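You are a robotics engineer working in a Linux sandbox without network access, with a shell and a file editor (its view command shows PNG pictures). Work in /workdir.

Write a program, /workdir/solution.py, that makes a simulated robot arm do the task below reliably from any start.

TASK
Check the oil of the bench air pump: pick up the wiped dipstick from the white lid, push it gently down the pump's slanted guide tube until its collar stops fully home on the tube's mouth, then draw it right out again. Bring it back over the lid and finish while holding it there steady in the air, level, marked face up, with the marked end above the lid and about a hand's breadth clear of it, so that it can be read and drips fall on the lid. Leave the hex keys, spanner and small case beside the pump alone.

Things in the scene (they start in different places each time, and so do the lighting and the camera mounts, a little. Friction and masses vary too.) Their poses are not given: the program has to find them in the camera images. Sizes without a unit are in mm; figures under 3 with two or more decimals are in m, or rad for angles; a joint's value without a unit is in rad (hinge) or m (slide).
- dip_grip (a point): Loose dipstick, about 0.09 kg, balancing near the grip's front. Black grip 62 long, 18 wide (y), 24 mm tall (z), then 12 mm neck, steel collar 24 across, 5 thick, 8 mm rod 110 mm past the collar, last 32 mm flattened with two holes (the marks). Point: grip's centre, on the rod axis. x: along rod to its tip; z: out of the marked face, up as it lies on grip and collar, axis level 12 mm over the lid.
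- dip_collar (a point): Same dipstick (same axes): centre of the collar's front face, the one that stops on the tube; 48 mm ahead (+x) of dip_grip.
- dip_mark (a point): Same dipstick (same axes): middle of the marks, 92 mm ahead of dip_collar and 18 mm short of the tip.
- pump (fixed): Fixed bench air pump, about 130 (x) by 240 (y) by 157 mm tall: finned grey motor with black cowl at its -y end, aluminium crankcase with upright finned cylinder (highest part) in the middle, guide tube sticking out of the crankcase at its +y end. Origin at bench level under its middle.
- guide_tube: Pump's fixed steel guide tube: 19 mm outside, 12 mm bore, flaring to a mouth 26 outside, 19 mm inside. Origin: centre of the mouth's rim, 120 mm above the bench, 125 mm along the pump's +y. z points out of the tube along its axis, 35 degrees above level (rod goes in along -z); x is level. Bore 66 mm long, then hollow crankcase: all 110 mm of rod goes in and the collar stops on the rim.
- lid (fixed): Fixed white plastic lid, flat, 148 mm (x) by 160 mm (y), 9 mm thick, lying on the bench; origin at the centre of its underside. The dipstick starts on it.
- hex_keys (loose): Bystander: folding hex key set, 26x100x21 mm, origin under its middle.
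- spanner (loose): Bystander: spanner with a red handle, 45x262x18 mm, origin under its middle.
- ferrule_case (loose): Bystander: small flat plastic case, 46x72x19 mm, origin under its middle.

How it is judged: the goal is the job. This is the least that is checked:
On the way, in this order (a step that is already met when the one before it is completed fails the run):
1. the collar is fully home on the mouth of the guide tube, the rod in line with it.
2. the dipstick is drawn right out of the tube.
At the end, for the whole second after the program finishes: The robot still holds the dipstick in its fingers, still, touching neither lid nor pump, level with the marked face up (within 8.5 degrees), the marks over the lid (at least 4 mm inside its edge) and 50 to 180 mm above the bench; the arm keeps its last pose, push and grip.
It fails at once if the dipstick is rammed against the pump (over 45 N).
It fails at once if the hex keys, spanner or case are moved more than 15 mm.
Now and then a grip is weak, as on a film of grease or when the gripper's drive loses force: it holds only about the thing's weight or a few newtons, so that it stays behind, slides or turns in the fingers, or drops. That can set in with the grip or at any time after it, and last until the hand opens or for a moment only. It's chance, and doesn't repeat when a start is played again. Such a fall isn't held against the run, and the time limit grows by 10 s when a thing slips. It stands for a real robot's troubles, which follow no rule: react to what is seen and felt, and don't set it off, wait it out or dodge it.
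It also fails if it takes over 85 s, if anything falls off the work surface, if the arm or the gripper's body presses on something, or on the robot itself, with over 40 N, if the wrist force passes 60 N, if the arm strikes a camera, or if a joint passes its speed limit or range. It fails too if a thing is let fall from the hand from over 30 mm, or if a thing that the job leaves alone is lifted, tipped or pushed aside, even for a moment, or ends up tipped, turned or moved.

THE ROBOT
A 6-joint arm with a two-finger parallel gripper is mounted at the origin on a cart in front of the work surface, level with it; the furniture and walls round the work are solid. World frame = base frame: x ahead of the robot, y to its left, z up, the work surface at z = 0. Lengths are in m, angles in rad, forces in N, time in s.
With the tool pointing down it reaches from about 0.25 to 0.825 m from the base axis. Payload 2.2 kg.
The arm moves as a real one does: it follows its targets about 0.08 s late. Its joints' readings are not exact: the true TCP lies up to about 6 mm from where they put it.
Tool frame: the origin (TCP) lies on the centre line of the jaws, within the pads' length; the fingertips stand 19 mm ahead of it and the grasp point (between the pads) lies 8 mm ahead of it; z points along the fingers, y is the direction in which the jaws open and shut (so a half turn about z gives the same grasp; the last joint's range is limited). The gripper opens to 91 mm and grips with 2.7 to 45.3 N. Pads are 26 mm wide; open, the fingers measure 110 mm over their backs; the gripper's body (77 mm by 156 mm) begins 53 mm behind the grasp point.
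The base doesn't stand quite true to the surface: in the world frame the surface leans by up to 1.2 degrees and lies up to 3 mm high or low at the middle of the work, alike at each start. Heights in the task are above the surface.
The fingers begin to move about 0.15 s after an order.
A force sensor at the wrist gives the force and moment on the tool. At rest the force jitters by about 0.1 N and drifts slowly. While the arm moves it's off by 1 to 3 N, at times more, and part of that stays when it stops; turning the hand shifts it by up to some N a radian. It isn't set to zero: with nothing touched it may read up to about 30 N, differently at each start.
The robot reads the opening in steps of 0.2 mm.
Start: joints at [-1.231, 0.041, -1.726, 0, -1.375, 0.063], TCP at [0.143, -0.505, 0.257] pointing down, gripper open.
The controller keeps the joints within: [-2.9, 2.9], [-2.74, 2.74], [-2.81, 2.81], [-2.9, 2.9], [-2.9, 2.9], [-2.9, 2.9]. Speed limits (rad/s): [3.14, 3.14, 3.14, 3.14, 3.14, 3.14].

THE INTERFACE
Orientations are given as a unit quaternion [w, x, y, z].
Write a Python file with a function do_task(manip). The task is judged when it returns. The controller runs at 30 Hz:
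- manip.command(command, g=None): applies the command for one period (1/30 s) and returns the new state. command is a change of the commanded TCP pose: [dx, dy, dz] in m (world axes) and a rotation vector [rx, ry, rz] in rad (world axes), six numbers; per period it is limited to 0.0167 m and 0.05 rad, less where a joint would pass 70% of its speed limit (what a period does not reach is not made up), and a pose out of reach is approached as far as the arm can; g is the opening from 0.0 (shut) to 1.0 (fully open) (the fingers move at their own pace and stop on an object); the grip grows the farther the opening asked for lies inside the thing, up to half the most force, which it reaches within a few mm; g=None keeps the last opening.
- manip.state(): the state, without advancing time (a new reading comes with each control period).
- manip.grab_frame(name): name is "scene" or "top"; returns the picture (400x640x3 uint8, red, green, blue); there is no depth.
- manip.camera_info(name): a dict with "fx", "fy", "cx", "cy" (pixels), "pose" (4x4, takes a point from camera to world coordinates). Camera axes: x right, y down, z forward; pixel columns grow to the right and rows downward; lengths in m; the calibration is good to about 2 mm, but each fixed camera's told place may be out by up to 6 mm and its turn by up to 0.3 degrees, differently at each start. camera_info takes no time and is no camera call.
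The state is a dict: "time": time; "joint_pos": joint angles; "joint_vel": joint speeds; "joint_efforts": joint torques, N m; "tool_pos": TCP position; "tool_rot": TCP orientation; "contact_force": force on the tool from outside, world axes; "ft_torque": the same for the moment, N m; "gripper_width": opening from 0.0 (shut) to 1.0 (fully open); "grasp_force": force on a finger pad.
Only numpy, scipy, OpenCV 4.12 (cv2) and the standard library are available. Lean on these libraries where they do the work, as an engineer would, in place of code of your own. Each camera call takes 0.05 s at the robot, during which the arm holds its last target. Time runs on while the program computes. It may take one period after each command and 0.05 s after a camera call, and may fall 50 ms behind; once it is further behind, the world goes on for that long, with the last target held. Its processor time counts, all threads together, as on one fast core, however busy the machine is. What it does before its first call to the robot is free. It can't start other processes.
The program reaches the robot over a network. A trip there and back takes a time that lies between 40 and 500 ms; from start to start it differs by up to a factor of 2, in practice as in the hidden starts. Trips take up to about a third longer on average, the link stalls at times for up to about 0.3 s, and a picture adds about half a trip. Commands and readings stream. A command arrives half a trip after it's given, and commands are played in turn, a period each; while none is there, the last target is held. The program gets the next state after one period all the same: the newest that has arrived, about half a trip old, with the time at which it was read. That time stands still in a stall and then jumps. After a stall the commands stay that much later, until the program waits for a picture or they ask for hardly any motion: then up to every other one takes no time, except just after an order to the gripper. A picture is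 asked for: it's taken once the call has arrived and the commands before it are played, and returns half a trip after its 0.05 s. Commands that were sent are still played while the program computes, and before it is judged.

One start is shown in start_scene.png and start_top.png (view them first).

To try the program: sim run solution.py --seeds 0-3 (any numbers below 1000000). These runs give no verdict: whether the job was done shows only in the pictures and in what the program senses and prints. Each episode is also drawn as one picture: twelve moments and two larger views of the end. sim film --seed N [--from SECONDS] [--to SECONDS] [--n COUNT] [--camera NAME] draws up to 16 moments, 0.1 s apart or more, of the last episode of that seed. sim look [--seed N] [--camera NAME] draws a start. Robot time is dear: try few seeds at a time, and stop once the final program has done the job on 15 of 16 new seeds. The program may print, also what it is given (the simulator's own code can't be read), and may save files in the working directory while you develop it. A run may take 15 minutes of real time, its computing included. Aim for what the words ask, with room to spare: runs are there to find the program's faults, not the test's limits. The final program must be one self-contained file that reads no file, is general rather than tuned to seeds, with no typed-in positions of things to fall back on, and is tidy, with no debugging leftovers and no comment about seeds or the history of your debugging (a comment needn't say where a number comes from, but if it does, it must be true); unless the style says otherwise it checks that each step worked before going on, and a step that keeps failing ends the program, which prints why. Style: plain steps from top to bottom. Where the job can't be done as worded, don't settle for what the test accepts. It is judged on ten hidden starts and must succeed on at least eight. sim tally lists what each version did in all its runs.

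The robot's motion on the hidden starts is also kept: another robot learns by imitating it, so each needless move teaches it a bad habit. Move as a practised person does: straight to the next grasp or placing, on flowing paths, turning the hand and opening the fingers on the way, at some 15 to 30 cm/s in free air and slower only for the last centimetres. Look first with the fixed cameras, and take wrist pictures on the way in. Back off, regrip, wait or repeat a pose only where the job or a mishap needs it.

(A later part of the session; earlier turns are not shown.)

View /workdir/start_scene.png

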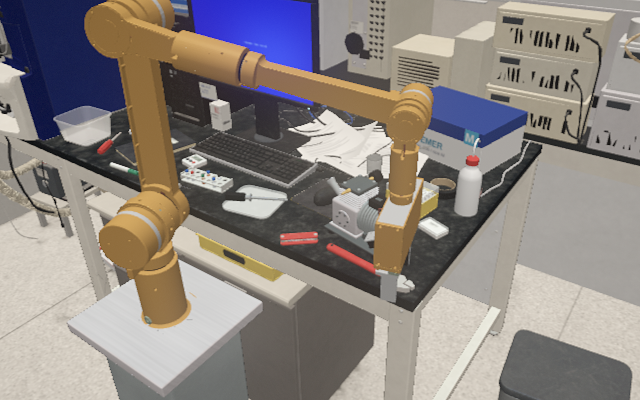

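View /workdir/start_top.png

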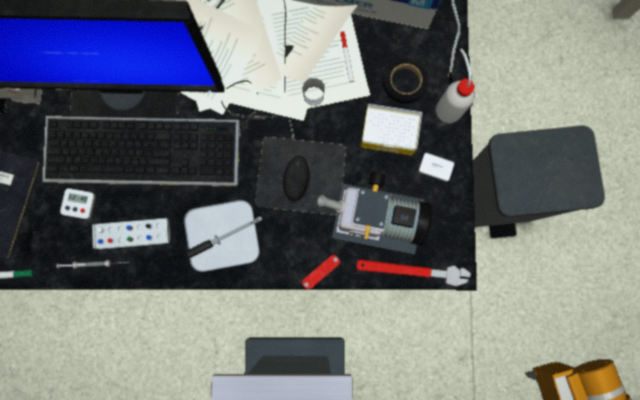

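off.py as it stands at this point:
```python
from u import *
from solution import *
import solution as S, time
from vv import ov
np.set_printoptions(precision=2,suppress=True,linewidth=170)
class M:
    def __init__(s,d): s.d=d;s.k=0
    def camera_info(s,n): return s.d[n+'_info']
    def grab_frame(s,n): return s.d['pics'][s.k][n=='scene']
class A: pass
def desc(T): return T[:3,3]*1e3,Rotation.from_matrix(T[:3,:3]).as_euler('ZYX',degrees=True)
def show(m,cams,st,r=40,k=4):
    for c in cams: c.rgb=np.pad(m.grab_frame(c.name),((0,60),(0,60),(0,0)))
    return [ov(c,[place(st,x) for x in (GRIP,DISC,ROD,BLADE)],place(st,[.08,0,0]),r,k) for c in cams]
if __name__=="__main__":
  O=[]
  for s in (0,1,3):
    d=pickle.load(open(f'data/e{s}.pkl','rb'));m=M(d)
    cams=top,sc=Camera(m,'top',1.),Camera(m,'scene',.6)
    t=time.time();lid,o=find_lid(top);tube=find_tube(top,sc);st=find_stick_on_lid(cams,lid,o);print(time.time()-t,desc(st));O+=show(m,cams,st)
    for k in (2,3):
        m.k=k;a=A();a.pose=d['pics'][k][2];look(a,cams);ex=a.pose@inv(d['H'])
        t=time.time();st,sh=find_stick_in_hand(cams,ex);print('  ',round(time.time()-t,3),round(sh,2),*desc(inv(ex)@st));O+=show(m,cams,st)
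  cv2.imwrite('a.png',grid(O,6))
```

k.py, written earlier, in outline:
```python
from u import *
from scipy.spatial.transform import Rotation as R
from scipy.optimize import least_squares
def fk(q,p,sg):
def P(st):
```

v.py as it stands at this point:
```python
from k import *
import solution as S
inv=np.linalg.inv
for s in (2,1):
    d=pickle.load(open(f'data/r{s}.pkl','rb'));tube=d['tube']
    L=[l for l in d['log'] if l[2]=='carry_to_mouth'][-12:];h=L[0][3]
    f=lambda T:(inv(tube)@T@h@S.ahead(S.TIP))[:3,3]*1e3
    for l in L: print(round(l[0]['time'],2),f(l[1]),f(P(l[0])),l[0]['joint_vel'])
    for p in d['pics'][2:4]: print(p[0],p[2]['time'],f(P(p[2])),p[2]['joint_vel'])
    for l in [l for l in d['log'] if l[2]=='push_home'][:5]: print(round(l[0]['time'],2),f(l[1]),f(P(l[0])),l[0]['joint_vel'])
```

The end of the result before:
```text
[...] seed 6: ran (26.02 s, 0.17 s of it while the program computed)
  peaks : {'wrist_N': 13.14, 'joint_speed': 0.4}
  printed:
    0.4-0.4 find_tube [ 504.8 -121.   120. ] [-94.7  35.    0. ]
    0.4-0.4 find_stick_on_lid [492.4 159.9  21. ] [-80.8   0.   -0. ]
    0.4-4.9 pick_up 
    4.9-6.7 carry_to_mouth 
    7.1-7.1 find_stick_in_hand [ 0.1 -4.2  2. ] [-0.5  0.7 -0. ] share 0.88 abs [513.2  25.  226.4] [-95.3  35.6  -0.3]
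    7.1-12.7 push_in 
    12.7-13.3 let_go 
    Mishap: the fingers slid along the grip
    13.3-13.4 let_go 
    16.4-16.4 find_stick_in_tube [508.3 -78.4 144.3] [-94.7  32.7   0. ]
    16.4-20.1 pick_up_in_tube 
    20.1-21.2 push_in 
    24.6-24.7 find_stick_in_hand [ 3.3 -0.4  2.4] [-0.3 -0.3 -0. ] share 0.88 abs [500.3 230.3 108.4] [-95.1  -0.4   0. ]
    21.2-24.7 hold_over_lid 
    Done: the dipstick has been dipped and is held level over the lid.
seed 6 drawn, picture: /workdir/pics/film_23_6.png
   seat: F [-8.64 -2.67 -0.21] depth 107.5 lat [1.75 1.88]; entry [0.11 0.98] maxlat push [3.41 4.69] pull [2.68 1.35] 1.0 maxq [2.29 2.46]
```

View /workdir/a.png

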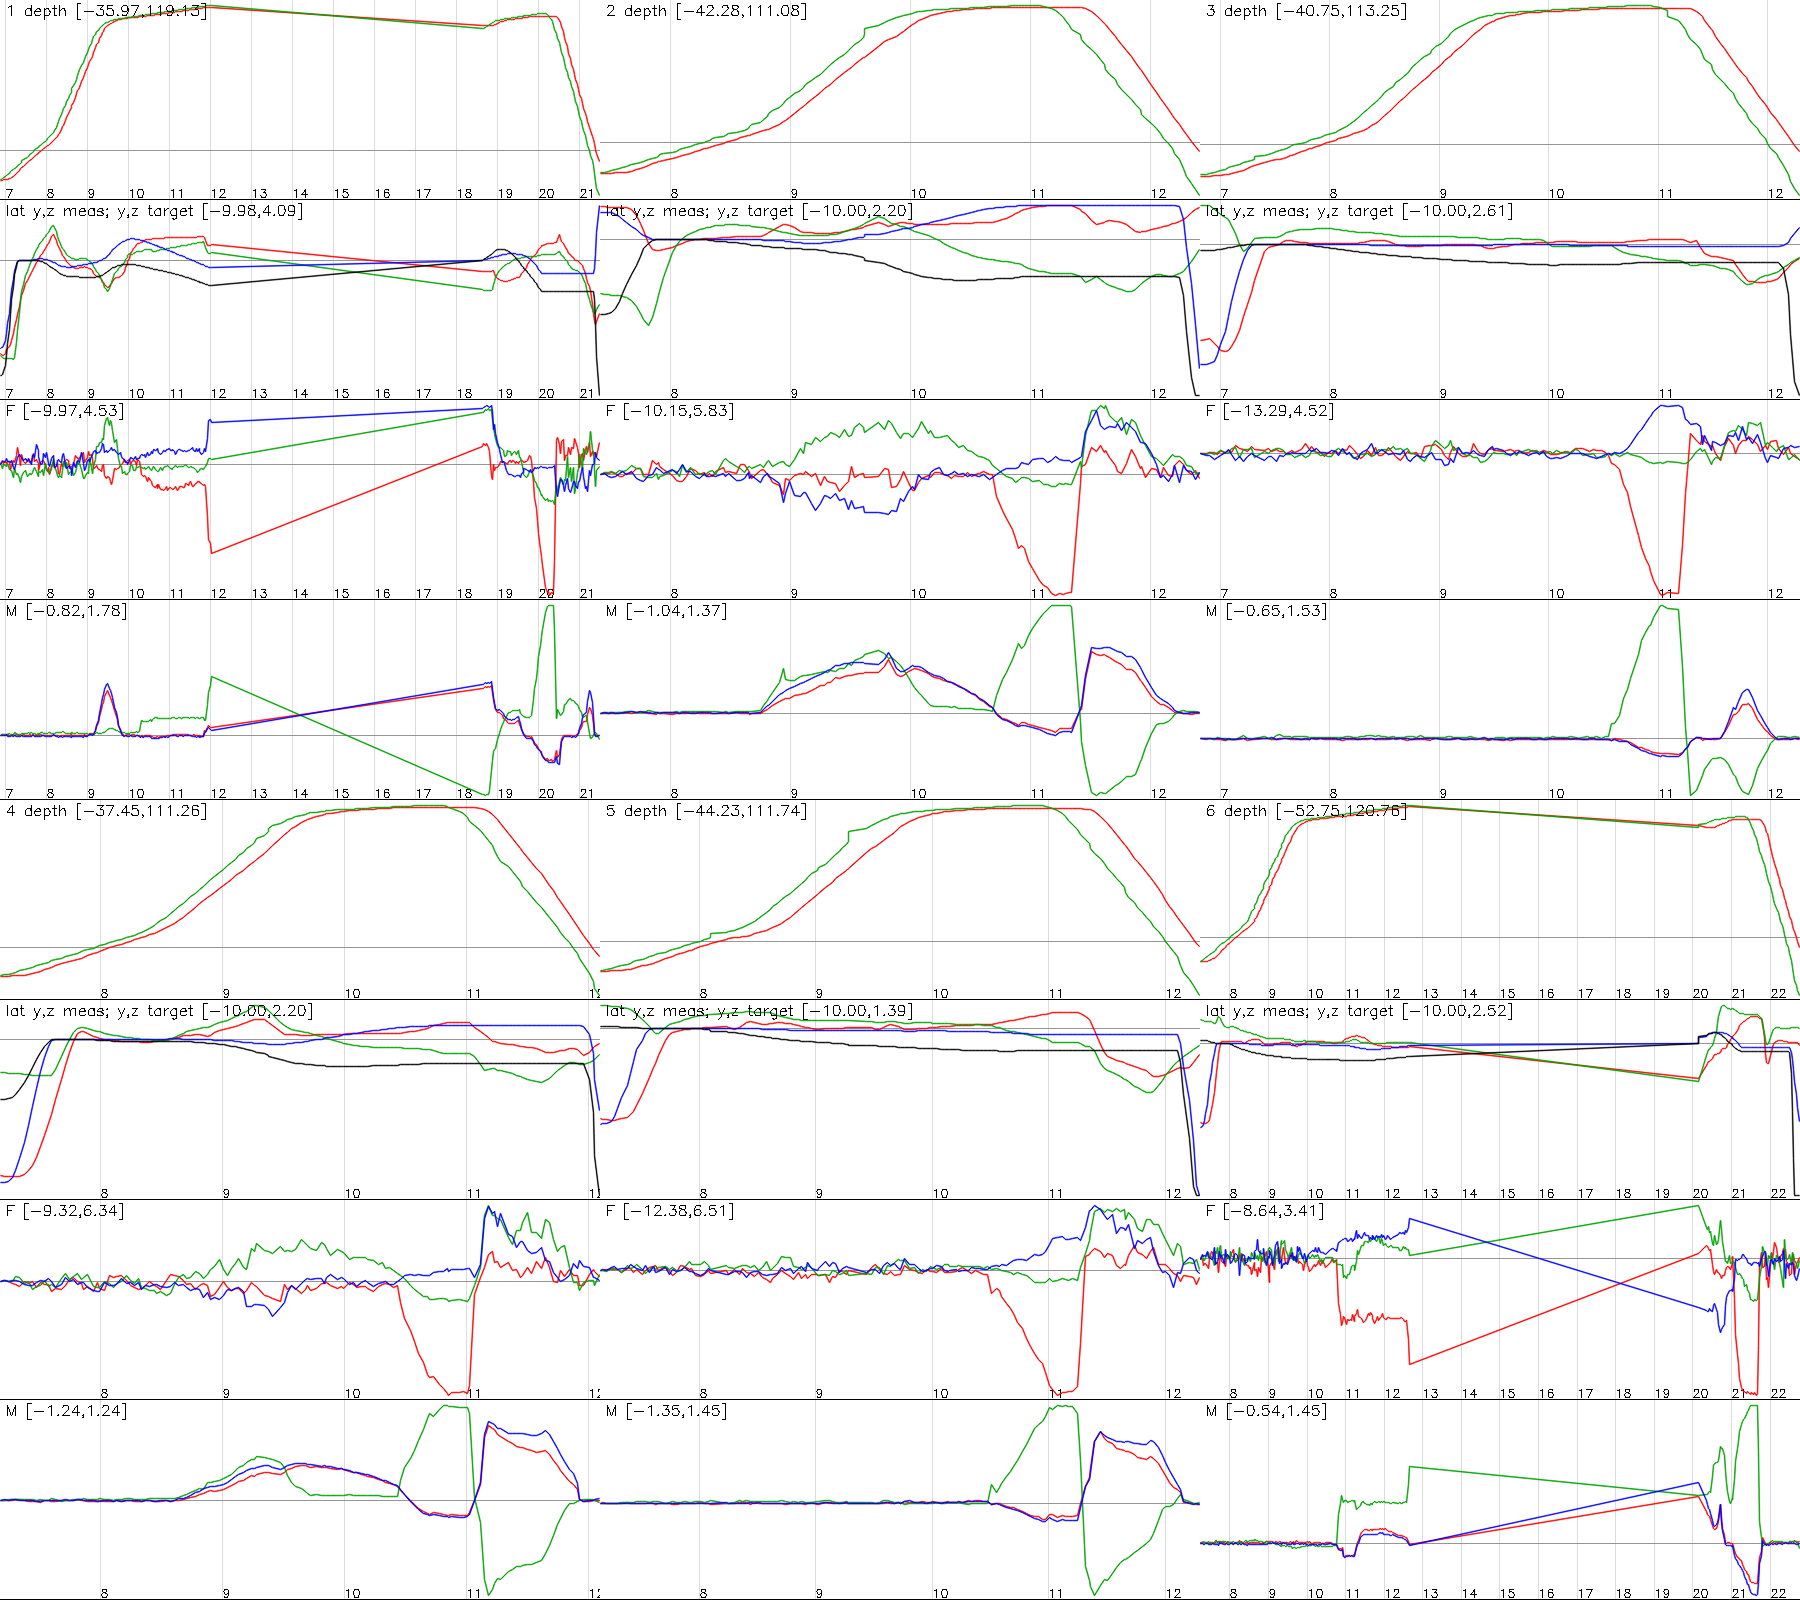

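```bash
cd /workdir; cat > rp.py <<'E'
from off import *
from k import P
import sys
class M2:
    def __init__(s,d): s.d=d;s.k=0
    def camera_info(s,n): return s.d[n+'_info']
    def grab_frame(s,n): return s.d['pics'][s.k+(n=='scene')][1]
def setup(s):
    d=pickle.load(open(f'data/r{s}.pkl','rb'));m=M2(d)
    cams=top,sc=Camera(m,'top',1.),Camera(m,'scene',.6)
    lid,o=find_lid(top);tube=find_tube(top,sc);st=find_stick_on_lid(cams,lid,o)
    return d,m,cams,lid,tube
def seek(d,m,cams,k):
    m.k=k;a=A();a.pose=P(d['pics'][k+1][2]);a.wait=lambda *x:0;a.is_still=0;a.settle=lambda:0;look(a,cams);return a.pose
if __name__=="__main__":
  O=[]
  for s in sys.argv[1:]:
    d,m,cams,lid,tube=setup(s)
    for k,st in d['ev'][1:]:
        seek(d,m,cams,k-2);O+=show(m,cams,st,50,3)
  cv2.imwrite('a.png',grid(O,6))
E
cat > v.py <<'E'
from rp import *
O=[]
for s in (2,4,5):
    d,m,cams,lid,tube=setup(s);h=d['pics'][2][3];ex=seek(d,m,cams,2)@h
    f=lambda T:(inv(tube)@T@ahead(TIP))[:3,3]*1e3
    for l in [l for l in d['log'] if l[2]=='carry_to_mouth'][-7:]: print(round(l[0]['time'],2),f(l[1]@h),f(P(l[0])@h),l[0]['joint_vel'])
    for p in d['pics'][2:4]: print(p[0],p[2]['time'],f(P(p[2])@h),p[2]['joint_vel'])
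    for i in range(3):
        ex,sh=find_stick_in_hand(cams,ex);print(f(ex),sh)
        if i==0:O+=show(m,cams,ex,40,6)
cv2.imwrite('a.png',grid(O,4))
E
python3 v.py
```

View /workdir/a.png

```text
6.72 [-23.04  -0.03  -0.03] [-35.03  -0.27   1.37] [-0.19  0.03  0.01  0.06  0.   -0.16]
6.74 [-22.56  -0.01  -0.01] [-33.07   0.14   2.01] [-0.16  0.03 -0.01  0.05 -0.   -0.14]
6.78 [-22.27  -0.    -0.  ] [-30.9    0.59   2.61] [-0.12  0.03  0.    0.03 -0.   -0.11]
6.81 [-22.11  -0.    -0.  ] [-29.21   0.92   3.06] [-0.09  0.03 -0.    0.02 -0.   -0.08]
6.84 [-22.03  -0.    -0.  ] [-27.99   1.2    3.4 ] [-0.06  0.02  0.    0.01 -0.   -0.06]
6.89 [-22.  -0.  -0.] [-26.79   1.46   3.7 ] [-0.04  0.01  0.    0.01  0.   -0.04]
6.92 [-22.   0.  -0.] [-26.3    1.56   3.78] [-0.02  0.01  0.    0.01 -0.   -0.02]
top 7.15 [-24.41   1.48   2.37] [-0.    0.01 -0.03  0.    0.01 -0.  ]
scene 7.3833 [-22.71   0.42   1.36] [-0.   -0.   -0.01  0.    0.   -0.  ]
[-24.84   2.16  -3.46] 0.921623480907781
[-24.74   2.19  -3.67] 0.9179187859456813
[-24.72   2.23  -3.73] 0.9176403094136073
6.47 [-22.9   -0.02  -0.02] [-31.41   0.51   0.41] [-0.16  0.   -0.    0.05  0.   -0.15]
6.5 [-22.47  -0.01  -0.01] [-29.74   0.99   1.39] [-0.12 -0.    0.    0.04  0.   -0.11]
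6.54 [-22.22  -0.    -0.  ] [-28.13   1.39   2.26] [-0.08  0.    0.    0.02  0.   -0.08]
6.58 [-22.08  -0.    -0.  ] [-27.28   1.66   2.8 ] [-0.06  0.   -0.    0.01  0.   -0.06]
6.61 [-22.02  -0.    -0.  ] [-26.65   1.82   3.14] [-0.04 -0.    0.    0.01  0.   -0.04]
6.64 [-22.  -0.  -0.] [-26.26   1.94   3.38] [-0.03  0.   -0.    0.01  0.   -0.03]
6.64 [-22.   0.  -0.] [-26.26   1.94   3.38] [-0.03  0.   -0.    0.01  0.   -0.03]
top 6.8917 [-24.16   1.19   2.38] [-0.   -0.   -0.02  0.    0.01 -0.  ]
scene 7.075 [-23.08   0.53   1.83] [-0. -0. -0.  0.  0.  0.]
[-22.78  -8.73  -2.09] 0.8615862682037017
[-22.93  -8.94  -1.71] 0.8638681400782398
[-23.2   -9.06  -1.35] 0.8651598245608256
6.4 [-22.72  -0.01  -0.01] [-34.3    0.03  -0.16] [-0.18  0.02  0.01  0.05  0.   -0.22]
6.45 [-22.36  -0.    -0.  ] [-31.03   0.68   1.11] [-0.12  0.02  0.    0.03  0.   -0.14]
6.5 [-22.15  -0.    -0.  ] [-28.73   1.09   1.9 ] [-0.08  0.02  0.    0.01  0.   -0.08]
6.53 [-22.05  -0.    -0.  ] [-27.66   1.27   2.26] [-0.05  0.02 -0.    0.01  0.   -0.06]
6.57 [-22.01  -0.    -0.  ] [-26.86   1.38   2.48] [-0.04  0.01  0.    0.   -0.   -0.04]
6.58 [-22.  -0.  -0.] [-26.56   1.43   2.56] [-0.03  0.01  0.    0.    0.   -0.03]
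6.62 [-22.   0.  -0.] [-26.06   1.47   2.66] [-0.02  0.01  0.    0.    0.   -0.02]
top 6.85 [-24.63   1.86   2.53] [-0.01  0.   -0.02  0.    0.02 -0.  ]
scene 7.0583 [-22.77   0.46   1.43] [-0.    0.   -0.01  0.    0.    0.  ]
[-24.76  -5.4    1.43] 0.8896003299514302
[-24.87  -5.56   1.58] 0.8894050381563393
[-24.89  -5.65   1.63] 0.8875611753067328
```

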